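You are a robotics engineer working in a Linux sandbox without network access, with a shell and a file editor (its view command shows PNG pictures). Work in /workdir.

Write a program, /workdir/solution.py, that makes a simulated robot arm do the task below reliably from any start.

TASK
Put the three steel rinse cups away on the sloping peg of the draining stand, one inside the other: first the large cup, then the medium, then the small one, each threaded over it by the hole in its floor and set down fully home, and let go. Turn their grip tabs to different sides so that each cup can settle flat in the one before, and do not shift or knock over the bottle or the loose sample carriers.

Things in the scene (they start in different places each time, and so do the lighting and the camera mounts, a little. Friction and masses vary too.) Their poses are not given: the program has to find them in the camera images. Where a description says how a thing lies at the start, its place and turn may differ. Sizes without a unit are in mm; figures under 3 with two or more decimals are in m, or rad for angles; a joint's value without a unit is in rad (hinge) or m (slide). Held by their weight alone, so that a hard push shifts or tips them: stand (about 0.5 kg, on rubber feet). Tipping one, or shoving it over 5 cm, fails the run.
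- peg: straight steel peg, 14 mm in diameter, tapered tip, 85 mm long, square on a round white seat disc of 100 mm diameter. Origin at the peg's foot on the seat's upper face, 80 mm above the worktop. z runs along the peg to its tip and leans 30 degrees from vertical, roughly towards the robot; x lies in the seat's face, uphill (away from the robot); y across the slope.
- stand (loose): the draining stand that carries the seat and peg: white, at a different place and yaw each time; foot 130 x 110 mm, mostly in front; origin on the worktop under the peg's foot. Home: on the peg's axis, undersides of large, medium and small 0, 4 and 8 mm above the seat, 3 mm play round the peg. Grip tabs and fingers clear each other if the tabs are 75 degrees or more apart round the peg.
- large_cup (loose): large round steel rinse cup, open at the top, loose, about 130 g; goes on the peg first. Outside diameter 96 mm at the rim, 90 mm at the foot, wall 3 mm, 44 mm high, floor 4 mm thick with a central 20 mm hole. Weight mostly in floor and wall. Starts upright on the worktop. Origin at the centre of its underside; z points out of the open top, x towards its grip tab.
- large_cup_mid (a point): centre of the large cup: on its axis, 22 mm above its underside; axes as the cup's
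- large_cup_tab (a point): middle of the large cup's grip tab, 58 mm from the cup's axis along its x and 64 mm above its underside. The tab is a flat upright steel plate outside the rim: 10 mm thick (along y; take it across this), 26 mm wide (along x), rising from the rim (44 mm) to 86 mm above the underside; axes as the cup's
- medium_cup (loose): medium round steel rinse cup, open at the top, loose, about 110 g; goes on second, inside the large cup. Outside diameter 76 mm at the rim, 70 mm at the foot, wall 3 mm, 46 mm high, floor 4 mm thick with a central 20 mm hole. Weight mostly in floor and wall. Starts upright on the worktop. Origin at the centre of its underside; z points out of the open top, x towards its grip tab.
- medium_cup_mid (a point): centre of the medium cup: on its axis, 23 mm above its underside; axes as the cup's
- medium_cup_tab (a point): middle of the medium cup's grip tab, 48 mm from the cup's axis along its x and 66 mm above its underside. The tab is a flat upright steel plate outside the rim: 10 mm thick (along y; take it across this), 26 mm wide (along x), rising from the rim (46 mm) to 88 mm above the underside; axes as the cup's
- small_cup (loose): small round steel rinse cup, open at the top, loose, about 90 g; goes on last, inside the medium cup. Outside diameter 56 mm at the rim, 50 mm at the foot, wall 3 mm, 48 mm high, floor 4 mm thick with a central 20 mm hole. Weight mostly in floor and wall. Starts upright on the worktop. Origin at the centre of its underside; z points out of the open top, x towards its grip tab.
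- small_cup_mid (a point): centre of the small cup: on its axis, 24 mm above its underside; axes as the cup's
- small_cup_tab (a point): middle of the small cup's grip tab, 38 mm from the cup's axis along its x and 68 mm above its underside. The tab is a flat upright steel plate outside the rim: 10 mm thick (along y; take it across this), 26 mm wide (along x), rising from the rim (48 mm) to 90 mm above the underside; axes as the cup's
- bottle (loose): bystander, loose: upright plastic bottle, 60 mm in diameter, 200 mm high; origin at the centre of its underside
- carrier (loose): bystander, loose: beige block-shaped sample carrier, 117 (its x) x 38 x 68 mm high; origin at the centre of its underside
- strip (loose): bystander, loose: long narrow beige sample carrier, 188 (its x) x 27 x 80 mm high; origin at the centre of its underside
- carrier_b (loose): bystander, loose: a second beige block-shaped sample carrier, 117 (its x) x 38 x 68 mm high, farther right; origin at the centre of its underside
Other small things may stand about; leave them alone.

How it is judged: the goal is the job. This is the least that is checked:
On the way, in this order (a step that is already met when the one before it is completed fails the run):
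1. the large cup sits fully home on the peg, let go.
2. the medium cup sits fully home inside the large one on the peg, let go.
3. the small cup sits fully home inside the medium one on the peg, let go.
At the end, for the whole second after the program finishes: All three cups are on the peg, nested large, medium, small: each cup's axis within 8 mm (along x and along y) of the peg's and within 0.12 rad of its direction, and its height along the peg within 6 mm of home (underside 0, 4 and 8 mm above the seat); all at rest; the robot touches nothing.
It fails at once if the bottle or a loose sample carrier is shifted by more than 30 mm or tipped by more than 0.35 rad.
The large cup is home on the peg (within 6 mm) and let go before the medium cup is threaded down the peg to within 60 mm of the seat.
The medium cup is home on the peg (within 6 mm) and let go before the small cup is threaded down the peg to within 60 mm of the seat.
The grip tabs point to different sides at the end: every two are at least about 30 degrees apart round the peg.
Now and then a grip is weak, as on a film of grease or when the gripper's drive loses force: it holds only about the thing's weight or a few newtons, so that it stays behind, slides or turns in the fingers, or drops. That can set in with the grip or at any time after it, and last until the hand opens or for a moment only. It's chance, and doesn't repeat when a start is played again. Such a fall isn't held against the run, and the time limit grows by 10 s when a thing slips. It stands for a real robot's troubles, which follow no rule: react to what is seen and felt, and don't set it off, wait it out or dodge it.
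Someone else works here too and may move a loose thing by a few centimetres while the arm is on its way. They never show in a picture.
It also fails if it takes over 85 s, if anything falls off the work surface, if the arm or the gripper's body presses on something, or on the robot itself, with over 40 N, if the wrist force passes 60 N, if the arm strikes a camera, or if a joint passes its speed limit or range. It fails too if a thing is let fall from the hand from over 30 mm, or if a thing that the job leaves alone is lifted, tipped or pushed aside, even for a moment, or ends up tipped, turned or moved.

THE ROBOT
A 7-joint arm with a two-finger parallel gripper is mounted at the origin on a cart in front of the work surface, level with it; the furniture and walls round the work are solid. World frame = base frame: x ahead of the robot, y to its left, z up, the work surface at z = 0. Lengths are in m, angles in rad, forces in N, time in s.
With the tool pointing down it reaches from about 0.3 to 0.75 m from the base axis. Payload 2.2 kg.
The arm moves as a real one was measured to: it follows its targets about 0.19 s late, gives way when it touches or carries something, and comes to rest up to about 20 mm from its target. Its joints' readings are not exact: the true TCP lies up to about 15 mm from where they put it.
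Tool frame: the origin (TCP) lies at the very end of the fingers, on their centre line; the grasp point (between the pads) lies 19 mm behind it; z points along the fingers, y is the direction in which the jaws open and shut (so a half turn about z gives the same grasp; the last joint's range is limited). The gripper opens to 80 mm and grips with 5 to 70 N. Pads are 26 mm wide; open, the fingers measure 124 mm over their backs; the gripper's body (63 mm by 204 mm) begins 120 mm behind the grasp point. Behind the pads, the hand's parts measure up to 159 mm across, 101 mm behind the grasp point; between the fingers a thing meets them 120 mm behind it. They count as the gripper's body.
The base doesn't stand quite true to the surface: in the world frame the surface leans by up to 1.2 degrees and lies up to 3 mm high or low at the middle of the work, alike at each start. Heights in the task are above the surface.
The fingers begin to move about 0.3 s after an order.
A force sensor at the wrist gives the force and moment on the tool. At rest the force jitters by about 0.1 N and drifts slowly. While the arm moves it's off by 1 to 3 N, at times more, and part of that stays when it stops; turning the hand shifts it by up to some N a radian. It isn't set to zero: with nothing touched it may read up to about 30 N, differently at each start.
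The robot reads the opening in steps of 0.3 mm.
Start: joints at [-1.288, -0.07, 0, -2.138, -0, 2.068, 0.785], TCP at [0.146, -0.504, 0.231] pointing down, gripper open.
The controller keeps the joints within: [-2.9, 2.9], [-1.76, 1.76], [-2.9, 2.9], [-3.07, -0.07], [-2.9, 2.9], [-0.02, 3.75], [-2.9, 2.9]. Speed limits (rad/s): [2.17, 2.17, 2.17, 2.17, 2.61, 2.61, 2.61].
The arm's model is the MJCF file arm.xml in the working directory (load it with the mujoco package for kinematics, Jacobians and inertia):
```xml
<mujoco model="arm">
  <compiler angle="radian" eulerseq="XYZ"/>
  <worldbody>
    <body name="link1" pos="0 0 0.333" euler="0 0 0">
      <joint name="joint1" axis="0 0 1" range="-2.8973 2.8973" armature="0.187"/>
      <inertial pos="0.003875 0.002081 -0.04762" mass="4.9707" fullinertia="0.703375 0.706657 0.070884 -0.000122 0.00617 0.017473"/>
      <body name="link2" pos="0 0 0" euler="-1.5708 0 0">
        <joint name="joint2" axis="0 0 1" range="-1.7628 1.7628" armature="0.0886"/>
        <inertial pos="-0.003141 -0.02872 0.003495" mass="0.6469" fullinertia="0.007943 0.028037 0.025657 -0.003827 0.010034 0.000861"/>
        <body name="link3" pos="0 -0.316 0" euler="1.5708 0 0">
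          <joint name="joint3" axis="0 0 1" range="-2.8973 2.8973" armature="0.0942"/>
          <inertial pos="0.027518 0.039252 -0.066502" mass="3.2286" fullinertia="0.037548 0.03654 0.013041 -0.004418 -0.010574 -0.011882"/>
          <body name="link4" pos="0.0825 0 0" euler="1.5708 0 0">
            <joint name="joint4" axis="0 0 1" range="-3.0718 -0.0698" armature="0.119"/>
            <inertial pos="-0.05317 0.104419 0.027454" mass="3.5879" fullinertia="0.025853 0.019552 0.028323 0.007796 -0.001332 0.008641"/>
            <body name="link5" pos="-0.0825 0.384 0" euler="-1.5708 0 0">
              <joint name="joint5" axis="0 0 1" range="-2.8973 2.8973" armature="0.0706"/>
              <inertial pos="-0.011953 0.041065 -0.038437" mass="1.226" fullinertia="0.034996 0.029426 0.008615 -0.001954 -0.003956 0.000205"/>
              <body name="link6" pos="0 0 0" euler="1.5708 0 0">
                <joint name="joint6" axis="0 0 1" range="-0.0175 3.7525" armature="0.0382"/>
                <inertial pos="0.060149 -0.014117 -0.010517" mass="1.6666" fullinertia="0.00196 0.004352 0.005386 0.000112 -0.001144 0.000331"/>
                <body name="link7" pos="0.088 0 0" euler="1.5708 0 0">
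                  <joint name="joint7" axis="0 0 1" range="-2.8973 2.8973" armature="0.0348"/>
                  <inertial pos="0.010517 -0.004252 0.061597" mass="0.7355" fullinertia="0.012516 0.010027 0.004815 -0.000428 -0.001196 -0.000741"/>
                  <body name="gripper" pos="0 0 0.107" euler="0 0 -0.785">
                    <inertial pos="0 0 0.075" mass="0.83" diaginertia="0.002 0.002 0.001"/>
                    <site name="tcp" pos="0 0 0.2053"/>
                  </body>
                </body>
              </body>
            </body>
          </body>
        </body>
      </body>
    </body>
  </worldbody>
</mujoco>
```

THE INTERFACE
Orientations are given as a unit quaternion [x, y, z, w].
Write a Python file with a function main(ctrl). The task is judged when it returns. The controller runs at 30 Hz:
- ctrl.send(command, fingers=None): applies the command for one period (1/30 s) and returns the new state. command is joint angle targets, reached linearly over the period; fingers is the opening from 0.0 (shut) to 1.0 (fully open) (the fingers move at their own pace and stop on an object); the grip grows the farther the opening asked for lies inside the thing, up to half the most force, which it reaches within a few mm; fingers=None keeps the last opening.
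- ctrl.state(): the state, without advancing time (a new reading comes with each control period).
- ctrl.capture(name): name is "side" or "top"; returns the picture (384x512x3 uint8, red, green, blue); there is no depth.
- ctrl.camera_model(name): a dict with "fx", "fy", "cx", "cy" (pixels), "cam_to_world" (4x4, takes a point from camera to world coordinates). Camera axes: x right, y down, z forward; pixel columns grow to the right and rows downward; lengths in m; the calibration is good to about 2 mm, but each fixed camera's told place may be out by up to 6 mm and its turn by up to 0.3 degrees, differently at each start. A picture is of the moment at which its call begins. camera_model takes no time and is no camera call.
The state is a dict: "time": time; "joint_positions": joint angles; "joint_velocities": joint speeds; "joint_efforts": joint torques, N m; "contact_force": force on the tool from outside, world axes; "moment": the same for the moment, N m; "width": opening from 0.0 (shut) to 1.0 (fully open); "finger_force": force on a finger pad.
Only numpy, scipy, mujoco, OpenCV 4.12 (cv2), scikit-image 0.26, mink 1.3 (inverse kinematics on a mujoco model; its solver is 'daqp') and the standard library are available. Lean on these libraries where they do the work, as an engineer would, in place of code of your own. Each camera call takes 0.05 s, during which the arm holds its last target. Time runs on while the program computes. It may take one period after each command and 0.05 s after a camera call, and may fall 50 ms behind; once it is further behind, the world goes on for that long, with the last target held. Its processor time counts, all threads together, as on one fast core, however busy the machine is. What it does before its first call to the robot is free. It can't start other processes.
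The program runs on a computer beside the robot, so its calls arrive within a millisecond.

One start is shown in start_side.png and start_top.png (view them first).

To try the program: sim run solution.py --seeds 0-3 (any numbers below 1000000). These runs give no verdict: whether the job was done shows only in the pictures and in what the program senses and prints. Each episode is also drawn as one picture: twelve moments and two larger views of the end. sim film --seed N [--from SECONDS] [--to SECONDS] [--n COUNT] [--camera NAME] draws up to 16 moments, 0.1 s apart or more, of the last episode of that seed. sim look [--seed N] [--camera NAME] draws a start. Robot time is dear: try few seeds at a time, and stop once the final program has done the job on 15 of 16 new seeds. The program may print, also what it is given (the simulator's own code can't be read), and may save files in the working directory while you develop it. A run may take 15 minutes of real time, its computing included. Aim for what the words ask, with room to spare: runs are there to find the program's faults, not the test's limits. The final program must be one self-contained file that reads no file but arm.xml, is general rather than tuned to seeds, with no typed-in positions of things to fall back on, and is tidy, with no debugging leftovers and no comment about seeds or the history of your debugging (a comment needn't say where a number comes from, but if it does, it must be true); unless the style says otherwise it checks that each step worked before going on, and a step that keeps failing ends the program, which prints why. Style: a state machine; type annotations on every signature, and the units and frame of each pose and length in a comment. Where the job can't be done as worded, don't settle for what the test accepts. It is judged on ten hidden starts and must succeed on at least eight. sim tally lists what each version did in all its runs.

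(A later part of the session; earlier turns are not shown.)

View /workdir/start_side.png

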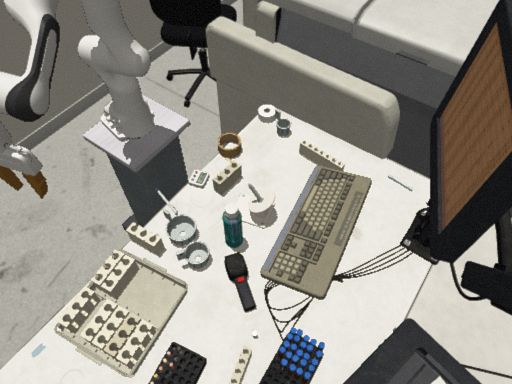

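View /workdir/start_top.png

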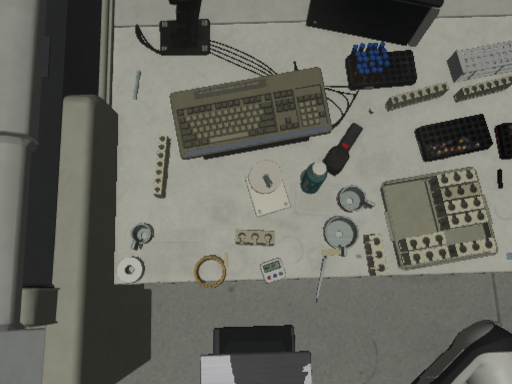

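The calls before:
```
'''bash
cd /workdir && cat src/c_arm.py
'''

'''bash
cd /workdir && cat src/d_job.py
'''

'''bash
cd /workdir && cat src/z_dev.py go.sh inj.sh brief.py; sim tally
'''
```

```text

# -------------------------------------------------------------------------------------------- arm

class Arm:
    """Follows tool paths closely, although the joints are soft, late and sticky.

    The joint targets lead the wanted motion by just what the arm's springs need in order to
    overcome damping, inertia, friction and load; feedback on the joint readings does the rest.
    """

    # The arm's response, as identified from its joint efforts. Springs and dampers act on each
    # joint and, in Cartesian space, on the flange.
    JOINT_SPRING = np.array([40, 30, 50, 25, 35, 25, 10.0])  # N m/rad
    JOINT_DAMPER = np.array([4, 6, 5, 5, 3, 2, 1.0])  # N m s/rad
    FLANGE_SPRING = np.repeat([400, 15.0], 3)  # N/m, N m/rad
    FLANGE_DAMPER = np.repeat([37, 2.0], 3)  # N s/m, N m s/rad
    FRICTION = np.array([0.75, 0.80, 0.70, 0.73, 0.88, 0.73, 0.32])  # N m
    DELAY = 0.075 + PERIOD  # s, from a reading until the next target acts
    HAND_LOAD = 2.7  # N, weight that the arm does not hold up by itself

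    TOP_SPEED = np.array([1.3, 1.3, 1.3, 1.3, 1.6, 1.6, 1.7])  # rad/s
    LIMIT_MARGIN = 0.04  # rad

    def __init__(self, ctrl: Any, calibration: Calibration) -> None:
        self.ctrl = ctrl
        self.calibration = calibration
        self.model = mujoco.MjModel.from_xml_path("arm.xml")
        self.data = mujoco.MjData(self.model)
        self.state = ctrl.state()
        self.goal = np.array(self.state["joint_positions"])  # rad, as the joints should read
        self.opening = FULL_OPENING  # m, asked of the fingers
        self.payload = 0.0  # N
        self._target = self.goal.copy()
        self._trim = np.zeros(7)  # N m, integral feedback
        unlimited = mujoco.MjModel.from_xml_path("arm.xml")
        unlimited.jnt_limited[:] = 0  # limits are checked afterwards, so they never twist the elbow
        self._solver = mink.Configuration(unlimited)
        self._reach = mink.FrameTask("tcp", "site", 100.0, 15.0, lm_damping=0.002)
        self._posture = mink.PostureTask(unlimited, cost=[0, 0, 0.3, 0, 0.2, 0, 0])

    @property
    def joints(self) -> Array:
        """True joint angles (rad)."""
        return self.calibration.true_joints(np.array(self.state["joint_positions"]))

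    @property
    def width(self) -> float:
        """Present opening of the fingers (m)."""
        return self.state["width"] * FULL_OPENING

    @property
    def force(self) -> Array:
        """Wrist force (N, world frame), including the sensor's offset."""
        return np.array(self.state["contact_force"])

    def tool(self, readings: Array | None = None) -> Array:
        """Tool pose for joint readings (rad); by default the present ones."""
        self.data.qpos[:] = self.joints if readings is None else self.calibration.true_joints(readings)
        mujoco.mj_kinematics(self.model, self.data)
        pose = pose_of(self.data.site_xpos[0])
        pose[:3, :3] = self.data.site_xmat[0].reshape(3, 3)
        return pose

    def _solve(self, tool: Array, seed: Array, steady: bool, margin: float) -> Array | None:
        """Joint readings (rad) near the seed for a tool pose, a margin (rad) inside the limits.

        steady: keep the elbow as it is in the seed, rather than bring it upright.
        """
        self._solver.update(self.calibration.true_joints(seed))
        self._reach.set_target(mink.SE3.from_matrix(tool))
        self._posture.set_target(self._solver.q * (1.0 if steady else 0.3))
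        for _ in range(15):
            step = mink.solve_ik(self._solver, [self._reach, self._posture], 1.0, "daqp",
                                 damping=0.01, limits=[])
            self._solver.integrate_inplace(step, 1.0)
            if np.abs(step).max() < 0.002:
                break
        joints, error = self._solver.q, np.abs(self._reach.compute_error(self._solver))
        low, high = self.model.jnt_range.T
        room = np.minimum(joints - low, high - joints).min()
        if room < margin or error[:3].max() > 0.0005 or error[3:].max() > 0.01:
            return None
        return joints - self.calibration.errors[Calibration.JOINTS]

    def route(self, tools: Sequence[Array], seed: Array | None = None,
              margin: float = LIMIT_MARGIN) -> Array | None:
        """Joint readings (rad) along straight lines through the tool poses; None if out of reach.

        It starts at the seed (rad), by default the last goal. On the first stretch the hand
        turns the long way round if the range of its joint demands it.
        """
        seed = self.goal if seed is None else seed
        start = self.tool(seed)
        gap = difference(start, tools[0])
        steady = np.linalg.norm(gap[:3]) < 0.13 and np.linalg.norm(gap[3:]) < 0.1
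        onward = [pose for ends in itertools.pairwise(tools) for pose in line(*ends)]
        for long_way in (False,) if steady else (False, True):
            path = [seed]
            for tool in line(start, tools[0], long_way) + onward:
                joints = self._solve(tool, path[-1], steady, margin)
                if joints is None or np.abs(joints - path[-1]).max() > 0.8:
                    break
                path.append(joints)
            else:
                return np.array(path)
        return None

    def travel(self, start: Array, end: Array) -> float:
        """The most that a joint turns (rad) on a stroke between two tool poses.

        Infinite unless the arm can get there and make the stroke with room left for corrections.
        """
        path = self.route([start], margin=0.08)
        if path is not None:
            path = self.route([end], path[-1], 0.13)
        return np.inf if path is None else float(np.abs(np.diff(path, axis=0)).sum(0).max())

    def _command(self, now: Array, ahead: Array, speed: Array, acceleration: Array) -> None:
        """One period. now: wanted readings (rad); ahead, with its rates: the same DELAY later."""
        model, data = self.model, self.data
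        data.qpos[:] = ahead
        mujoco.mj_kinematics(model, data)
        mujoco.mj_comPos(model, data)
        mujoco.mj_makeM(model, data)
        flange, tip, inertia = np.zeros((6, 7)), np.zeros((3, 7)), np.zeros(7)
        mujoco.mj_jacBody(model, data, flange[:3], flange[3:], model.body("gripper").id)
        mujoco.mj_jacSite(model, data, tip, None, 0)
        mujoco.mj_mulM(model, data, inertia, acceleration)
        spring = np.diag(self.JOINT_SPRING) + flange.T * self.FLANGE_SPRING @ flange
        damper = np.diag(self.JOINT_DAMPER) + flange.T * self.FLANGE_DAMPER @ flange

        error = now - self.state["joint_positions"]
        feedback = spring @ error
        self._trim = np.clip(self._trim + 2.5 * PERIOD * np.clip(feedback, -0.3, 0.3), -0.6, 0.6)
        urge = np.clip((speed + 6.0 * error) / 0.006, -1, 1)
        torque = (damper @ speed + inertia + 0.85 * self.FRICTION * urge + 0.6 * feedback
                  + self._trim + self.HAND_LOAD * flange[2] + self.payload * tip[2])
        stride = 1.15 * self.TOP_SPEED * PERIOD
        target = np.clip(ahead + np.linalg.solve(spring, torque),
                         self._target - stride, self._target + stride)
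        self._target = np.clip(target, model.jnt_range[:, 0] + 0.02, model.jnt_range[:, 1] - 0.02)
        self.state = self.ctrl.send(self._target, self.opening / FULL_OPENING)

    def follow(self, path: Array, speed: float, stop: Callable[[], bool] | None = None) -> bool:
        """Move smoothly along joint readings (rad), the tool at up to about a speed (m/s).

        Returns False, and holds the arm where it is, as soon as stop() is true.
        """
        places = np.array([self.tool(joints)[:3, 3] for joints in path])
        top_speed = self.TOP_SPEED * (0.45 if speed < 0.15 else 1.0)
        spans = np.maximum(np.linalg.norm(np.diff(places, axis=0), axis=1) / speed,
                           (np.abs(np.diff(path, axis=0)) / top_speed).max(1)) + 1e-4
        curve = CubicSpline(np.r_[0, np.cumsum(spans)], path)
        ramp = 0.25 + 0.55 * speed  # s, to gather speed and again to lose it
        times = np.arange(-3, (spans.sum() + ramp + self.DELAY) / PERIOD + 4) * PERIOD
        pace = (np.sin(np.pi / 2 * np.clip((times - self.DELAY) / ramp, 0, 1)) ** 2
                - np.sin(np.pi / 2 * np.clip((times - self.DELAY - spans.sum()) / ramp, 0, 1)) ** 2)
        progress = np.cumsum(pace)
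        motion = CubicSpline(times, curve(progress / progress[-1] * spans.sum()))
        time, rate, stopped = 0.0, 1.0, False
        while time < times[-4] and rate > 0:
            ahead = min(time + rate * self.DELAY, times[-1])
            self._command(motion(time), motion(ahead), rate * motion(ahead, 1),
                          rate ** 2 * motion(ahead, 2))
            stopped = stopped or (stop is not None and stop())
            if stopped:  # brake along the path; a creeping move ends at once
                rate -= max(0.015 / speed, 0.15)
            time += rate * PERIOD
        if stopped:
            self.relax()
        else:
            self.goal = path[-1]
        return not stopped

    def relax(self) -> None:
        """Make the arm's present place its goal."""
        self.goal = np.array(self.state["joint_positions"])
        self._trim[:] = 0

    def hold(self, duration: float, until: Callable[[], bool] | None = None) -> None:
        """Stay at the goal for a duration (s), or until a condition is met."""
        for _ in range(round(duration / PERIOD)):
            self._command(self.goal, self.goal, np.zeros(7), np.zeros(7))
            if until is not None and until():
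                return

    def settle(self, tolerance: float) -> None:
        """Wait a short while for the tool to rest within a tolerance (m) of its goal."""
        goal = self.tool(self.goal)[:3, 3]
        self.hold(0.8, lambda: np.linalg.norm(self.tool()[:3, 3] - goal) < tolerance
                  and np.abs(self.state["joint_velocities"]).max() < 0.015)


def line(start: Array, end: Array, long_way: bool = False) -> list[Array]:
    """Poses in small steps along the straight line from one pose (left out) to another.

    The z axis swings over by the shortest arc, while the pose twists about it either way round.
    """
    step = np.linalg.inv(start) @ end
    swing = Rotation.align_vectors([step[:3, 2]], [(0, 0, 1)])[0].as_rotvec()
    twist = heading(pose_of(turn=-swing) @ step)
    if long_way:
        twist -= np.copysign(2 * np.pi, twist)
    distance, angle = np.linalg.norm(step[:3, 3]), np.hypot(np.linalg.norm(swing), twist)
    count = int(max(distance / 0.05, min(distance / 0.015, 5), angle / 0.3)) + 1
    return [start @ pose_of(step[:3, 3] * share, swing * share) @ pose_of(turn=(0, 0, twist * share))
            for share in np.arange(1, count + 1) / count]
```

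```text

# ------------------------------------------------------------------------------------- perception

class JobError(Exception):
    """The job cannot go on; the message says why."""


class Observer:
    """Keeps track of where the stand, the bottle and the cups are."""

    REACH_X, REACH_Y = np.arange(0.33, 0.76, 0.12), np.arange(-0.48, 0.37, 0.12)  # m, tile centres
    FOUND = 0.42  # the least score of a real match

    def __init__(self, ctrl: Any, arm: Arm, calibration: Calibration) -> None:
        self.ctrl, self.arm, self.calibration = ctrl, arm, calibration
        self.scene = Scene()
        self.fitter = Fitter(self.scene, calibration)
        self.poses: dict[str, Array] = {}  # by body name
        self._stand_pixels: dict[str, Array] = {}  # where the cameras last saw the stand well

    @property
    def peg(self) -> Array:
        """Pose of the peg."""
        return self.poses["stand"] @ PEG_IN_STAND

    def record(self, name: str, pose: Array | None) -> None:
        """Note where a thing is, or that this is not known."""
        self.poses.pop(name, None)
        if pose is not None:
            self.poses[name] = pose
        self.scene.place(name, pose)

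    def obstacles(self, with_stand: bool) -> list[Obstacle]:
        """The things tall enough to be in the hand's way, with or without the stand and its cups."""
        things = [Obstacle(np.eye(4), PARTITION)]
        if "bottle" in self.poses:
            corners = np.r_[ring(BOTTLE_RADIUS, 0), ring(BOTTLE_RADIUS, BOTTLE_HEIGHT)]
            things.append(Obstacle(self.poses["bottle"], corners, is_round=True))
        if with_stand:
            things += [Obstacle(self.peg, np.r_[ring(radius, 0), ring(radius, height)], is_round=True)
                       for radius, height in ((0.052, 0.058), (0.007, PEG_LENGTH))]
            things += [Obstacle(self.poses["stand"] @ self.scene.on_stand[cup.name], cup.tab)
                       for cup in CUPS if cup.name in self.scene.on_stand]
        return things

    def look(self) -> None:
        """Take new pictures; the arm must be at rest."""
        self.fitter.pictures = {name: Picture(self.ctrl.capture(name)) for name in CAMERAS}
        self.arm.state = self.ctrl.state()
        self.scene.place_arm(self.arm.joints, self.arm.tool(), self.arm.width)

    def calibrate_on_fingers(self, slack: float) -> int:
        """Find the fingers within a slack (pixels); returns how many cameras saw them."""
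        shape = fingers_shape(self.arm.width)
        fit = self.fitter.refine(shape, self.arm.tool(), [0] * 6, slack)
        pixels = {name: pixel for name, pixel in fit.pixels.items() if fit.scores[name] > 0.55}
        if pixels:
            self.calibration.update(lambda: apply(self.arm.tool(), np.array(shape.anchor)),
                                    pixels, (0, 0, 0))
            self.scene.place_arm(self.arm.joints, self.arm.tool(), self.arm.width)
        return len(pixels)

    def _calibrate_on(self, shape: Shape, fit: Fit) -> Array:
        """Learn from a thing on the worktop that was fitted with slack; returns its new pose."""
        if len(fit.pixels) < 2 or min(fit.scores.values()) < self.FOUND:
            return fit.pose
        anchor = np.array(shape.anchor)
        self.calibration.update(lambda: apply(self.calibration.levelled(fit.pose), anchor),
                                fit.pixels, (0.05, 0.05, 0))
        pose = self.calibration.levelled(fit.pose)
        return self.calibration.triangulated(pose, shape.anchor, fit.pixels, pose[:3, :2].T)

    def _scan(self, shape: Shape, yaws: Sequence[float], columns: Array, rows: Array) -> Fit:
        """The best match anywhere on the tiles (m, world x and y) for an upright thing."""
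        upright, tile = self.calibration.upright, grid((0.06, 0.06, 0), 0.004)
        fits = [self.fitter.search(shape, [upright(x, y, yaw) for yaw in yaws], tile, ["top"],
                                   alone=True) for x in columns for y in rows]
        fits.sort(key=lambda fit: -fit.score)
        return max((self.fitter.refine(shape, self.calibration.levelled(fit.pose),
                                       (0.001, 0.001, 0, 0, 0, 0.2 * (len(yaws) > 1)), slack=6)
                    for fit in fits[:4]), key=lambda fit: fit.score * ("top" in fit.pixels))

    def find_bottle(self) -> None:
        """Search the whole worktop for the bottle."""
        fit = self._scan(BOTTLE, [0], self.REACH_X, self.REACH_Y)
        self.record("bottle", fit.pose if fit.score > self.FOUND else None)

    def track_bottle(self) -> None:
        """Follow the bottle, should it have been moved."""
        if "bottle" in self.poses:
            fit = self.fitter.search(BOTTLE, [self.poses["bottle"]], grid((0.06, 0.06, 0), 0.004))
            fit = self.fitter.refine(BOTTLE, fit.pose, (0.003, 0.003, 0, 0, 0, 0))
            seen = fit.pixels and fit.score > self.FOUND
            self.record("bottle", fit.pose if seen else self.poses["bottle"])

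    def find_stand(self) -> bool:
        """Search the worktop in front of the robot for the empty stand."""
        fit = self._scan(STAND, (-0.35, 0, 0.35), self.REACH_X[1:], self.REACH_Y[2:-1])
        turned = [fit.pose @ pose_of(turn=(0, 0, yaw)) for yaw in np.arange(-0.4, 0.41, 0.1)]
        fit = self.fitter.search(STAND, turned, grid((0.012, 0.012, 0), 0.002), ["top"])
        fit = self.fitter.refine(STAND, fit.pose, (0, 0, 0, 0, 0, 0.1), slack=6)
        found = fit.score > self.FOUND
        self.record("stand", self._calibrate_on(STAND, fit) if found else None)
        self._stand_pixels = fit.pixels
        return found

    def track_stand(self, afresh: bool) -> bool:
        """Check the stand's pose; returns whether it is seen.

        The pose is measured anew if asked for or if the stand has moved. Otherwise the last
        measurement is kept, as cups on the peg or over it make the view poorer.
        """
        calibration = self.calibration
        parts = list(STAND.parts)
        for cup in CUPS:
            if cup.name in self.scene.on_stand:
                parts += [replace(part, corners=apply(self.scene.on_stand[cup.name], part.corners))
                          for part in cup.shape().parts if not part.side]
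        shape, last = replace(STAND, parts=tuple(parts)), calibration.levelled(self.poses["stand"])
        if len(self._stand_pixels) == len(CAMERAS):
            last = calibration.triangulated(last, STAND.anchor, self._stand_pixels, np.eye(3))
        turned = [last @ pose_of(turn=(0, 0, yaw)) for yaw in (0, -0.15, 0.15)]
        rough = self.fitter.search(shape, turned, grid((0.06, 0.06, 0), 0.003))
        there = self.fitter.refine(shape, last, (0.003, 0.003, 0.002, 0, 0, 0.015))
        other = self.fitter.refine(shape, rough.pose, (0.003, 0.003, 0.002, 0, 0, 0.1))
        fit = other if other.score > max(there.score + 0.05, 0.3) else there
        seen = fit.score > 0.2
        if seen and (afresh or np.linalg.norm(difference(last, fit.pose)[:3]) > 0.005):
            last, self._stand_pixels = fit.pose, fit.pixels
            if len(fit.pixels) == len(CAMERAS):
                last = calibration.triangulated(last, STAND.anchor, fit.pixels, np.eye(3))
        self.record("stand", last)
        return seen

    def _turn_to_tab(self, cup: Cup, bowl: Array, reach: float) -> Fit:
        """Search for the tab within a reach (rad) either way round a cup's bowl at a pose.

        Sides where the tabs of the cups on the peg lie are left out.
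        """
        others = [apply(self.poses["stand"] @ self.scene.on_stand[other.name], other.tab).mean(0)
                  for other in CUPS if other.name in self.scene.on_stand]
        turned = [bowl @ pose_of(turn=(0, 0, yaw)) for yaw, _, _ in grid((reach, 0, 0), 0.07)]
        free = [pose for pose in turned if all(
            np.linalg.norm(apply(pose, cup.tab).mean(0) - tab) > 0.03 for tab in others)]
        return self.fitter.search(cup.shape(bowl=False), free or [bowl], np.zeros((1, 3)))

    def find_cup(self, cup: Cup) -> bool:
        """Search the whole worktop for an upright cup."""
        bowl = cup.shape(tab=False)
        fit = self._scan(bowl, [0], self.REACH_X, self.REACH_Y)
        pose = None
        if fit.score > self.FOUND:
            tab = self._turn_to_tab(cup, self._calibrate_on(bowl, fit), np.pi)
            if tab.score > 0.15:
                pose = self.fitter.refine(cup.shape(), tab.pose, (0.002, 0.002, 0, 0, 0, 0.1)).pose
        self.record(cup.name, pose)
        return pose is not None

    def track_cup(self, cup: Cup) -> bool:
        """Measure a cup on the worktop again, following it if it has moved; False if it is lost."""
        bowl, last = cup.shape(tab=False), self.calibration.levelled(self.poses[cup.name])
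        freedom = (0.002, 0.002, 0, 0, 0, 0)
        rough = self.fitter.search(bowl, [last], grid((0.06, 0.06, 0), 0.003))
        there = self.fitter.refine(bowl, last, freedom)
        other = self.fitter.refine(bowl, self.calibration.levelled(rough.pose), freedom)
        fit = other if other.pixels and other.score > max(there.score + 0.05, 0.35) else there
        pose, seen = last, True  # in case the arm hides it
        if fit.pixels:
            pose, seen = fit.pose, fit.score > 0.22
            if np.linalg.norm(difference(last, pose)[:2]) > 0.008:
                tab = self._turn_to_tab(cup, pose, 0.22)
                pose, seen = tab.pose, seen and tab.score > 0.25
            pose = self.fitter.refine(cup.shape(), pose, (0.002, 0.002, 0, 0, 0, 0.03)).pose
        self.record(cup.name, pose if seen else None)
        return seen

    def cup_in_hand(self, cup: Cup, expected: Array, play: float) -> Array | None:
        """Pose of the held cup in the tool frame; None if it is not there.

        Unless it has slipped, it is at the expected pose (tool frame), give or take the play (m).
        Between flat pads a cup can slide, and swing about the pads' normal.
        """
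        tool, shape = self.arm.tool(), cup.shape(tab=False)
        pivot = tool @ pose_of((0, 0, -PAD_MIDDLE))
        swung = [pivot @ pose_of(turn=(0, angle, 0)) @ np.linalg.inv(pivot) @ tool @ expected
                 for angle in np.arange(-1.2, 1.21, 0.1) if angle * expected[0, 3] > -0.015]
        slides = grid((0.012, 0, 0.027), 0.003) @ tool[:3, :3].T
        rough = self.fitter.search(shape, swung, slides)
        firm = self.fitter.refine(shape, tool @ expected, play * np.array([1, 0.5, 1, 4, 10, 0]))
        slipped = self.fitter.refine(shape, rough.pose, (0.003, 0.001, 0.003, 0.01, 0.08, 0))
        change = difference(firm.pose, slipped.pose)
        distinct = np.linalg.norm(change[:3]) > 0.005 or np.linalg.norm(change[3:]) > 0.1
        better = bool(slipped.pixels) and slipped.score > max(firm.score + 0.06, 0.3)
        fit = slipped if distinct and better else firm
        if not fit.pixels:  # hidden by the arm
            fit = Fit(tool @ expected, 1.0)
        self.record(cup.name, fit.pose if fit.score > 0.2 else None)
        return np.linalg.inv(tool) @ fit.pose if fit.score > 0.2 else None

    def cup_on_peg(self, cup: Cup, bearing: float, reach: float) -> Array | None:
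        """Pose (peg frame) of a cup on the peg, its tab within a reach of a bearing (both rad)."""
        peg, shape = self.peg, cup.shape()
        resting = peg @ pose_of((-0.002, 0, cup.home), (0, 0, bearing))  # it tends to slide downhill
        heights = grid((0, 0, 0.03), 0.002) + (0, 0, 0.026)
        rough = self.fitter.search(shape, [resting], heights @ peg[:3, :3].T)
        tab = self._turn_to_tab(cup, rough.pose, reach)
        fit = self.fitter.refine(shape, tab.pose, (0.0015, 0.0015, 0.003, 0.02, 0.02, 0.08))
        self.record(cup.name, fit.pose if fit.score > 0.3 else None)
        return np.linalg.inv(peg) @ fit.pose if fit.score > 0.3 else None


# -------------------------------------------------------------------------------------------- job

class State(enum.Enum):
    """The steps of the job; each has a method of the same name in class Job."""
    SURVEY = enum.auto()
    CALIBRATE = enum.auto()
    FIND = enum.auto()
    APPROACH = enum.auto()
    GRASP = enum.auto()
    LIFT = enum.auto()
    INSPECT = enum.auto()
    ALIGN = enum.auto()
    THREAD = enum.auto()
    RELEASE = enum.auto()
    VERIFY = enum.auto()
    PUT_DOWN = enum.auto()
    RETAKE = enum.auto()
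    DONE = enum.auto()


def hand_pose(position: Sequence[float], tilt: float = 0.0, yaw: float = 0.0) -> Array:
    """Tool pose at a position (m, world), pointing down but tilted (rad) towards a yaw (rad)."""
    return (pose_of(position, (0, 0, yaw)) @ pose_of(turn=(0, -tilt, 0))
            @ pose_of(turn=(np.pi, 0, 0)))


class Guard:
    """A stop condition for a straight move: the hand meets something, or another test is true."""

    def __init__(self, arm: Arm, direction: Array, limit: float,
                 also: Callable[[], bool] | None = None) -> None:
        """direction: unit vector of the move (world); limit: the force (N) that stops it."""
        self.arm, self.direction, self.limit, self.also = arm, direction, limit, also
        forces = []
        for _ in range(3):
            arm.hold(PERIOD)
            forces.append(arm.force)
        self.rest = np.mean(forces, axis=0)
        self.recent = [np.zeros(3)] * 3
        self.felt = np.zeros(3)  # N, world frame: the last force that was over the limit

    def __call__(self) -> bool:
        self.recent = self.recent[1:] + [self.arm.force - self.rest]
        force = np.median(self.recent, axis=0)
        if -force @ self.direction > self.limit or np.linalg.norm(force) > 3 * self.limit:
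            self.felt = force
            return True
        return self.also is not None and self.also()


class Job:
    """The state machine. Each step does its part, checks the outcome and names the next step."""

    TRAVEL = 0.245  # m, world z of the fingertips or the held cup: above all loose things
    FAST, CARRY, BRISK, SLOW, CREEP = 0.55, 0.45, 0.28, 0.055, 0.015  # m/s
    OPEN, AJAR = 0.036, 0.026  # m, openings for taking a tab and for letting it go
    CUP_WEIGHT = 1.1  # N, roughly
    FIRM = 15.0  # N on a pad: less than this is a weak grip
    EMPTY = 0.005  # m, the fingers shut further than this only when no tab is between them
    MARGIN = 0.015  # m, kept between the hand and obstacles
    HOVER = PEG_LENGTH + 0.022  # m, peg z of a cup's underside before threading
    TAB_SPACING = np.radians(80)
    BEARINGS = {"large": -1.25, "medium": 1.90, "small": -2.80}  # rad, preferred tab sides
    SETBACKS = 5  # allowed for each cup

    def __init__(self, ctrl: Any) -> None:
        calibration = Calibration({name: ctrl.camera_model(name) for name in CAMERAS})
        self.arm = Arm(ctrl, calibration)
        self.observer = Observer(ctrl, self.arm, calibration)
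        self.scene = self.observer.scene
        self.waiting = list(CUPS)
        self.setbacks = 0
< truncated lines 284-411 >
...s have squared the tab between them."""
        across = np.array([0, np.sign(self.grip[1, 1]), 0])
        square = Rotation.align_vectors([across], [self.grip[:3, 1]])[0].as_matrix()
        grip = pose_of(self.grip[:3, 3] * (1, 0, 1))
        grip[:3, :3] = square @ self.grip[:3, :3]
        return grip

    def clearance(self, tools: Sequence[Array], opening: float, holding: bool) -> float:
        """The least gap (m) between the obstacles and the hand, at an opening (m), at tool poses."""
        points = hand_points(opening)
        if holding:
            bowl = np.r_[ring(self.cup.radius, 0), ring(self.cup.radius, self.cup.height)]
            points = np.r_[points, apply(self.held, np.r_[bowl, self.cup.tab])]
        points = np.concatenate([apply(tool, points) for tool in tools])
        return min(thing.distance(points) for thing in self.observer.obstacles(not holding))

    def choose_grip(self) -> Array:
        """The most upright grip (tool pose in the cup frame) that is in reach and clear."""
        pose, to_pads = self.observer.poses[self.cup.name], pose_of((0, 0, -PAD_MIDDLE))
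        pitches, rolls = np.linspace(-0.6, 0.6, 7), np.linspace(-0.4, 0.4, 9)
        options = sorted(itertools.product(pitches, rolls, (0, np.pi)),
                         key=lambda turns: turns[0] ** 2 + abs(turns[1]) + 0.05 * turns[2])
        for margin, (pitch, roll, flip) in itertools.product((self.MARGIN, self.MARGIN / 3), options):
            grip = (self.cup.grasp @ to_pads @ pose_of(turn=(0, pitch, 0))
                    @ pose_of(turn=(roll, 0, 0)) @ np.linalg.inv(to_pads) @ pose_of(turn=(0, 0, flip)))
            tools = [shifted(pose @ grip, (0, 0, lift)) for lift in (self.TRAVEL, 0.12, 0.06, 0.03, 0)]
            if (self.clearance(tools, self.OPEN, holding=False) > margin
                    and self.arm.travel(tools[0], tools[-1]) < np.inf):
                return grip
        raise JobError(f"the {self.cup.name} cup's tab cannot be reached without a collision")

    def is_free(self, bearing: float, spacing: float) -> bool:
        """Whether a side of the peg (rad) is a spacing (rad) away from all the tabs on it."""
        return all(np.cos(bearing - heading(np.linalg.inv(PEG_IN_STAND) @ pose)) < np.cos(spacing)
                   for pose in self.scene.on_stand.values())

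    def choose_bearing(self) -> None:
        """Pick a side for the held cup's tab: free, clear, and threaded with little joint travel."""
        sides = sorted(np.radians(np.arange(0, 360, 10)),
                       key=lambda bearing: -np.cos(bearing - self.BEARINGS[self.cup.name]))
        demands = ((self.TAB_SPACING, self.MARGIN, 0.7), (self.TAB_SPACING, self.MARGIN / 3, 1.5),
                   (0.8 * self.TAB_SPACING, self.MARGIN / 3, 1.5))
        for (spacing, margin, travel), bearing in itertools.product(demands, sides):
            self.bearing = bearing
            tools = [self.on_peg(height) for height in (self.HOVER, 0.05, self.cup.home - 0.007)]
            if (self.is_free(bearing, spacing) and self.clearance(tools, self.AJAR, True) > margin
                    and self.arm.travel(tools[0], tools[-1]) < travel):
                return
        raise JobError(f"no side of the peg is free for the {self.cup.name} cup's tab")

    # ---- states

    def survey(self) -> State:
        """Find everything while the arm is still out of the way."""
        self.arm.opening = self.OPEN
        self.look()
        self.observer.find_bottle()
        if not self.observer.find_stand():
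            return self.setback("the stand is not seen", State.SURVEY)
        for cup in CUPS:
            self.observer.find_cup(cup)
        return State.CALIBRATE

    def calibrate(self) -> State:
        """Show the fingers to both cameras, on the right and then on the left."""
        sightings = 0
        for y, slack in ((-0.20, 9), (0.12, 5)):
            self.move(hand_pose((0.46, y, self.TRAVEL + 0.02), 0.55, y), self.FAST)
            self.look(0.01)
            sightings += self.observer.calibrate_on_fingers(slack)
        self.observer.track_bottle()
        if sightings < 3:
            return self.setback("the fingers are not seen", State.CALIBRATE)
        return State.APPROACH

    def find(self) -> State:
        """Draw the arm aside and search for the present cup."""
        self.open_fingers(self.OPEN)
        nearer = 1 if self.arm.tool()[1, 3] > 0 else -1
        for side in (nearer, -nearer):
            self.step_aside(side)
            self.observer.track_bottle()
            self.observer.track_stand(afresh=False)
            if self.observer.find_cup(self.cup):
                return State.APPROACH
            if self.observer.cup_on_peg(self.cup, self.bearing, np.pi) is not None:
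                return State.VERIFY
        raise JobError(f"the {self.cup.name} cup is not standing upright on the worktop")

    def approach(self) -> State:
        """Bring the open fingers over the tab, and check that it is still there."""
        observer, cup = self.observer, self.cup
        if cup.name not in observer.poses:
            return State.FIND
        self.arm.opening = self.OPEN
        self.grip = self.choose_grip()
        aim = observer.poses[cup.name] @ self.grip
        hover = shifted(aim, (0, 0, 0.06))
        self.rise(hover[2, 3])
        offset = difference(self.arm.tool(), hover)
        if np.linalg.norm(offset[:2]) > 0.05 or np.linalg.norm(offset[3:]) > 0.3:
            self.rise(self.TRAVEL)
            self.move(shifted(aim, (0, 0, self.TRAVEL - aim[2, 3])), self.FAST)
        self.move(hover, self.BRISK)
        self.look()
        observer.calibrate_on_fingers(3)
        observer.track_bottle()
        if not observer.track_cup(cup):
            return self.setback("it is not where it was", State.FIND)
        tool = observer.poses[cup.name] @ self.grip
        if np.linalg.norm((tool - aim)[:2, 3]) > 0.010:
            return self.setback("it has been moved", State.APPROACH)
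        if self.clearance([tool], self.OPEN, holding=False) < self.MARGIN / 5:
            return self.setback("something is in the way", State.APPROACH)
        return State.GRASP

    def grasp(self) -> State:
        """Lower the fingers round the tab and close them."""
        self.origin = self.observer.poses[self.cup.name]
        problem = self.take_tab(self.origin)
        return self.setback(problem, State.FIND) if problem else State.LIFT

    def lift(self) -> State:
        """Lift the cup a little, check that it is held well, then lift it to travel height."""
        tool = self.origin @ self.grip
        self.arm.payload = self.CUP_WEIGHT
        if self.arm.tool()[2, 3] < tool[2, 3] + 0.02:
            if not self.move(shifted(tool, (0, 0, 0.025)), 0.12, self.failing):
                return self.faltered(State.LIFT)
            self.look(0.01)
            remedy = self.check_hold(0.002)
            if remedy is not None:
                return remedy
        if not self.move(shifted(tool, (0, 0, self.TRAVEL)), self.BRISK, self.failing):
            return self.faltered(State.LIFT)
        return State.INSPECT

    def inspect(self) -> State:
        """Hold the cup above the stand where both cameras see both, and measure them."""
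        observer = self.observer
        x, y, _ = observer.poses["stand"][:3, 3]
        tool = hand_pose((max(x - 0.17, 0.40), y, self.TRAVEL + 0.05), 0.36)
        if self.held[0, 3] < 0:  # the bowl must point away from the robot
            tool = tool @ pose_of(turn=(0, 0, np.pi))
        if not self.move(tool, self.CARRY, self.failing):
            return self.faltered(State.INSPECT)
        self.look()
        self.scene.place(self.cup.name, self.arm.tool() @ self.held)
        observer.calibrate_on_fingers(2)
        remedy = self.check_hold(0.002)
        if remedy is not None:
            return remedy
        observer.track_bottle()
        if not observer.track_stand(afresh=self.misses > 0):
            return self.setback("the stand is not seen", State.INSPECT)
        return State.ALIGN

    def align(self) -> State:
        """Turn the tab to its side, bring the hole over the peg's tip and check both again."""
        observer = self.observer
        self.choose_bearing()
        if not self.move(self.on_peg(self.HOVER), self.BRISK, self.failing):
            return self.faltered(State.ALIGN)
        self.look()
        remedy = self.check_hold(0.001)
        if remedy is not None:
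            return remedy
        before = observer.poses["stand"]
        observer.track_stand(afresh=False)
        if np.linalg.norm(difference(before, observer.poses["stand"])[:3]) > 0.003:
            self.withdraw(0.005, self.TRAVEL + 0.04)
            return self.setback("the stand has been moved", State.INSPECT)
        return State.THREAD

    def thread(self) -> State:
        """Slide the cup down the peg until it meets its seat."""
        cup, peg = self.cup, self.observer.peg
        angle = 2.1 * self.misses  # after repeated misses, try round about the tip
        aside = 0.004 * (self.misses > 1) * np.array([np.cos(angle), np.sin(angle)])
        if self.scene.on_stand:  # the last cup may have slid, bringing its tab near: keep away
            last = np.linalg.inv(PEG_IN_STAND) @ list(self.scene.on_stand.values())[-1]
            aside -= 0.002 * last[:2, 0]
        if not self.move(self.on_peg(PEG_LENGTH + 0.008, aside), self.SLOW, self.failing):
            return self.faltered(State.ALIGN)
        self.arm.settle(0.001)

        def height() -> float:
            """Peg z (m) of the cup's underside."""
            return (np.linalg.inv(peg) @ self.arm.tool() @ self.held)[2, 3]

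        def slipping() -> bool:
            """Once the cup is on the peg, a weak grip will do."""
            return self.empty() or (self.failing() and height() > PEG_LENGTH - 0.01)

        guard = Guard(self.arm, -peg[:3, 2], 3.0, slipping)
        # Each stage: peg z (m) to reach, speed (m/s), force (N) that stops it.
        stages = ((PEG_LENGTH - 0.016, 0.035, 3.0), (cup.home + 0.007, self.SLOW, 3.0),
                  (cup.home - 0.007, self.CREEP, 2.2))
        for _ in range(3):
            for goal, speed, limit in stages:
                guard.limit = limit
                if goal < height() - 0.002 and not self.move(self.on_peg(goal, aside), speed, guard):
                    break
            if height() < cup.home + 0.013 or self.empty():
                self.seated = not self.failing()
                return State.RELEASE
            if slipping():
                break
            push = (guard.felt @ peg[:3, :3])[:2]
            aside = aside + 0.0015 * push / max(np.linalg.norm(push), 1.0)  # give way to the peg
            self.move(self.on_peg(height() + 0.005, aside), self.SLOW)
        self.misses += 1
        reason = f"it stopped {height() * 1000:.0f} mm above the seat"
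        self.move(self.on_peg(self.HOVER, aside), 0.12)
        self.withdraw(0.005, self.TRAVEL + 0.04)
        return self.setback(reason, State.INSPECT)

    def release(self) -> State:
        """Let go and draw the fingers back along the peg."""
        self.arm.relax()
        if not self.open_fingers(self.AJAR):
            return self.setback("the fingers did not open", State.RELEASE)
        self.withdraw(0.07, self.TRAVEL)
        return State.VERIFY

    def verify(self) -> State:
        """Check in the pictures that the cup is home."""
        cup = self.cup
        pose = None
        if self.seated:
            self.look(0.01)
            pose = self.observer.cup_on_peg(cup, self.bearing, 0.21)
        if not cup.is_home(pose):
            self.step_aside(-1)
            self.observer.track_stand(afresh=False)
            pose = self.observer.cup_on_peg(cup, self.bearing, 0.5 if self.seated else np.pi)
        if pose is None:
            return self.setback("it is not on the peg", State.FIND)
        if not cup.is_home(pose):
            return self.setback("it is on the peg but not home", State.RETAKE)
        if not self.is_free(heading(pose), self.TAB_SPACING / 2):
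            return self.setback("its tab is too near another", State.RETAKE)
        self.scene.on_stand[cup.name] = PEG_IN_STAND @ pose
        self.waiting.pop(0)
        self.setbacks = 0
        return State.APPROACH if self.waiting else State.DONE

    def put_down(self) -> State:
        """Stand a badly held cup back where it came from, to take it afresh."""
        tool, grip = self.arm.tool(), self.seated_grip()
        start = self.origin @ self.grip
        if np.linalg.norm((tool - start)[:2, 3]) > 0.03:
            self.rise(start[2, 3] + self.TRAVEL, self.empty)
            if not self.empty():
                self.move(shifted(start, (0, 0, self.TRAVEL)), self.CARRY, self.empty)
        if not self.empty() and self.arm.tool()[2, 3] > start[2, 3] + 0.05:
            self.move(shifted(start, (0, 0, 0.045)), self.BRISK, self.empty)
        self.look(0.01)
        held = self.observer.cup_in_hand(self.cup, self.held, 0.002)
        if self.empty():
            return State.FIND
        self.held = self.held if held is None else held
        swing = np.clip(difference(grip, np.linalg.inv(self.held))[4], -0.4, 0.4)
        down = start @ pose_of(turn=(0, swing, 0))
        cup_pose = down @ self.held
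        lowest = apply(cup_pose, ring(self.cup.radius, 0))[:, 2].min() - self.origin[2, 3]
        down = shifted(down, (*(self.origin - cup_pose)[:2, 3], -lowest - 0.012))
        if self.arm.route([down]) is None:
            down = shifted(start, (0, 0, -0.005))
        self.probe(down, 0.05, 4.0, self.empty)
        if not self.open_fingers(self.OPEN):
            raise JobError("the fingers do not open")
        self.observer.record(self.cup.name, self.origin)
        return State.APPROACH

    def retake(self) -> State:
        """Take a cup that hangs on the peg by its tab and draw it off, to thread it afresh."""
        pose, axis = self.observer.poses[self.cup.name], self.observer.peg[:3, 2]
        self.grip = self.seated_grip()
        self.arm.opening = self.OPEN
        hover = shifted(pose @ self.grip, 0.06 * pose[:3, 2])
        self.move(shifted(hover, (0, 0, 0.07)), self.FAST)
        self.move(hover, self.BRISK)
        problem = self.take_tab(pose)
        if problem:
            return self.setback(problem, State.RELEASE)
        self.arm.payload = self.CUP_WEIGHT
        height = (pose - self.observer.peg)[:3, 3] @ axis
        if not self.probe(shifted(pose @ self.grip, (self.HOVER - height) * axis), self.SLOW, 4.0,
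                          self.empty):
            return self.setback("it does not come off the peg", State.RELEASE)
        self.withdraw(0.005, self.TRAVEL + 0.04)
        return State.INSPECT


def main(ctrl: Any) -> None:
    """Put the three cups away on the peg."""
    try:
        Job(ctrl).run()
    except JobError as error:
        print(f"Stopped: {error}")
```

```text

# ---- development recorder
import pickle, time as _t, traceback
_main = main
INJECT = {}
def main(ctrl):
    np.set_printoptions(precision=1, suppress=True, linewidth=200)
    R = dict(steps=[], looks=[], models={n: ctrl.camera_model(n) for n in CAMERAS}, fits=[], states=[])
    class W:
        def __getattr__(s, k): return getattr(ctrl, k)
        def send(s, c, f=None):
            name, t0, cup = R['states'][-1]
            if INJECT.get(cup) and INJECT[cup][0] == name and ctrl.state()['time'] - t0 > INJECT[cup][1]: R['weak'] = INJECT.pop(cup)[2]; print('inject', cup, name, round(ctrl.state()['time'], 1))
            if f: R['weak'] = None
            if R.get('weak'): f = R['weak'] / 80
            st = ctrl.send(c, f); R['steps'].append((np.array(c), f, st, R.get('want'))); return st
        def capture(s, n):
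            im = ctrl.capture(n)
            if n == 'top': R['looks'].append(dict(s=ctrl.state(), state=R['states'][-1]))
            R['looks'][-1][n] = im; return im
    oc = Arm._command
    def cmd(s, now, *a): R['want'] = np.array(now); return oc(s, now, *a)
    Arm._command = cmd
    orf = Fitter.refine
    def rf(s, shape, start, fr, slack=.3):
        f = orf(s, shape, start, fr, slack)
        R['fits'].append(dict(look=len(R['looks'])-1, body=shape.body, n=len(shape.parts), start=start, pose=f.pose, scores=f.scores, score=f.score, pixels=f.pixels, cal=s.calibration.errors.copy(), slack=slack, on=dict(s.scene.on_stand), mp=s.scene.data.mocap_pos.copy(), mq=s.scene.data.mocap_quat.copy(), q=s.scene.data.qpos.copy()))
        return f
    Fitter.refine = rf
    L = []
    def wrap(name):
        o = getattr(Job, name)
        def f(s):
            t = ctrl.state()['time']; R['states'].append((name, t, s.cup.name)); cup = s.cup; n0 = len(R['fits']); h0 = s.held; st0 = s.observer.poses.get('stand'); c0 = s.observer.poses.get(cup.name)
            r = o(s); x = ''
            sc = [(f['body'] or 'fing')[:4] + ':' + '/'.join(f"{k[0]}{v:.2f}" for k, v in f['scores'].items()) for f in R['fits'][n0:]]
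            d = lambda a, b: difference(a, b) * np.r_[[1e3] * 3, [57.3] * 3]
            if name in ('survey', 'find'): sc = []; x = {k: (v[:2, 3].round(3).tolist(), round(np.degrees(heading(v)))) for k, v in s.observer.poses.items()}
            if name == 'approach' and cup.name in s.observer.poses: x = f"d{d(c0, s.observer.poses[cup.name])} grip{d(cup.grasp, s.grip)[3:]}"
            if name in ('lift', 'inspect', 'align'): x = f"q{s.arm.joints} held{d(np.linalg.inv(s.seated_grip()), s.held)}"
            if name == 'inspect': x += f" stand{d(st0, s.observer.poses['stand'])[[0,1,2,5]]}"
            if name == 'align': x += f" b{np.degrees(s.bearing):.0f} stand{d(st0, R['fits'][-1]['pose'])[[0,1,2,5]]}"
            if name == 'thread':
                F = np.array([z[2]['contact_force'] for z in R['steps'] if z[2]['time'] > t + .5]); F = (F - F[:8].mean(0)) @ s.observer.peg[:3, :3]
                x = f"b{np.degrees(s.bearing):.0f} at{d(s.observer.peg, s.arm.tool() @ s.held)[:3]} Fmax{np.abs(F).max(0)} Fend{F[-2:].mean(0)}"; R.setdefault('pegs', []).append((t, s.observer.peg, s.held))
            if name == 'verify' and cup.name in s.observer.poses:
                P = np.linalg.inv(s.observer.peg) @ s.observer.poses[cup.name]; x = f"pos{P[:3,3]*1e3} tilt{np.degrees(np.arccos(P[2,2])):.1f} b{np.degrees(heading(P)):.0f}"
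            L.append(f"{t:5.1f} {name:8s} {x} {' '.join(sc)}"); return r
        setattr(Job, name, f)
    for st in State:
        if st is not State.DONE: wrap(st.name.lower())
    try: _main(W())
    except Exception: print(traceback.format_exc())
    finally:
        tag = f"{R['models']['top']['cam_to_world'][0][3]*1e6:.0f}"
        R['log'] = L
        pickle.dump(R, open(f'data/r{tag}.pkl', 'wb')); print('tag', tag)
        open(f'data/r{tag}.txt', 'w').write('\n'.join(L) + '\n')
sh build.sh; sim run dev.py --seeds $1 > last.txt 2>&1
python - $2 <<'P'
import re,sys
for l in open('last.txt'):
    print(l.rstrip().replace('peaks (forces smoothed over 0.04 s; joint_speed as a share of its limit)','peaks'))
    m=re.match(r'\s*tag (\d+)',l)
    if m and len(sys.argv)<2: print(open(f'data/r{m[1]}.txt').read())
P
cp src/z_dev.py /tmp/z.py; echo "INJECT = $2" >> src/z_dev.py; sh go.sh $1; cp /tmp/z.py src/z_dev.py
import re,sys
for l in open('last.txt'):
    m=re.match(r'\s*tag (\d+)',l)
    if m:
        print('   tag',m[1])
        for k in open(f'data/r{m[1]}.txt'):
            if re.search('thread|verify|survey',k): print('   ',k.rstrip()[:200])
    elif 'drawn' not in l and 'printed' not in l: print(l.rstrip().replace('peaks (forces smoothed over 0.04 s; joint_speed as a share of its limit)','peaks'))
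version 1, grab.py: 4 runs, on seeds 0-3; peak wrist force 0 N, highest fall 0 mm, largest shift of a thing to be left alone 0 mm
version 2, ident.py: 1 runs, on seeds 4; peak wrist force 2 N, highest fall 0 mm, largest shift of a thing to be left alone 0 mm
version 3, dev.py: 1 runs, on seeds 0; peak wrist force 6 N, highest fall 0 mm, largest shift of a thing to be left alone 0 mm
version 4, dev.py: 3 runs, on seeds 0-2; peak wrist force 7 N, highest fall 0 mm, largest shift of a thing to be left alone 0 mm
version 5, dev.py: 4 runs, on seeds 0,3-5; peak wrist force 8 N, highest fall 0 mm, largest shift of a thing to be left alone 0 mm
version 6, dev.py: 6 runs, on seeds 0,5-9; peak wrist force 8 N, highest fall 0 mm, largest shift of a thing to be left alone 0 mm
version 7, dev.py: 8 runs, on seeds 6,9-15; peak wrist force 14 N, highest fall 0 mm, largest shift of a thing to be left alone 0 mm
version 8, dev.py: 8 runs, on seeds 6,10-12,16-19; peak wrist force 9 N, highest fall 0 mm, largest shift of a thing to be left alone 0 mm
version 9, dev.py: 1 runs, on seeds 19; peak wrist force 7 N, highest fall 0 mm, largest shift of a thing to be left alone 0 mm
The program as it stands hasn't run.
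```

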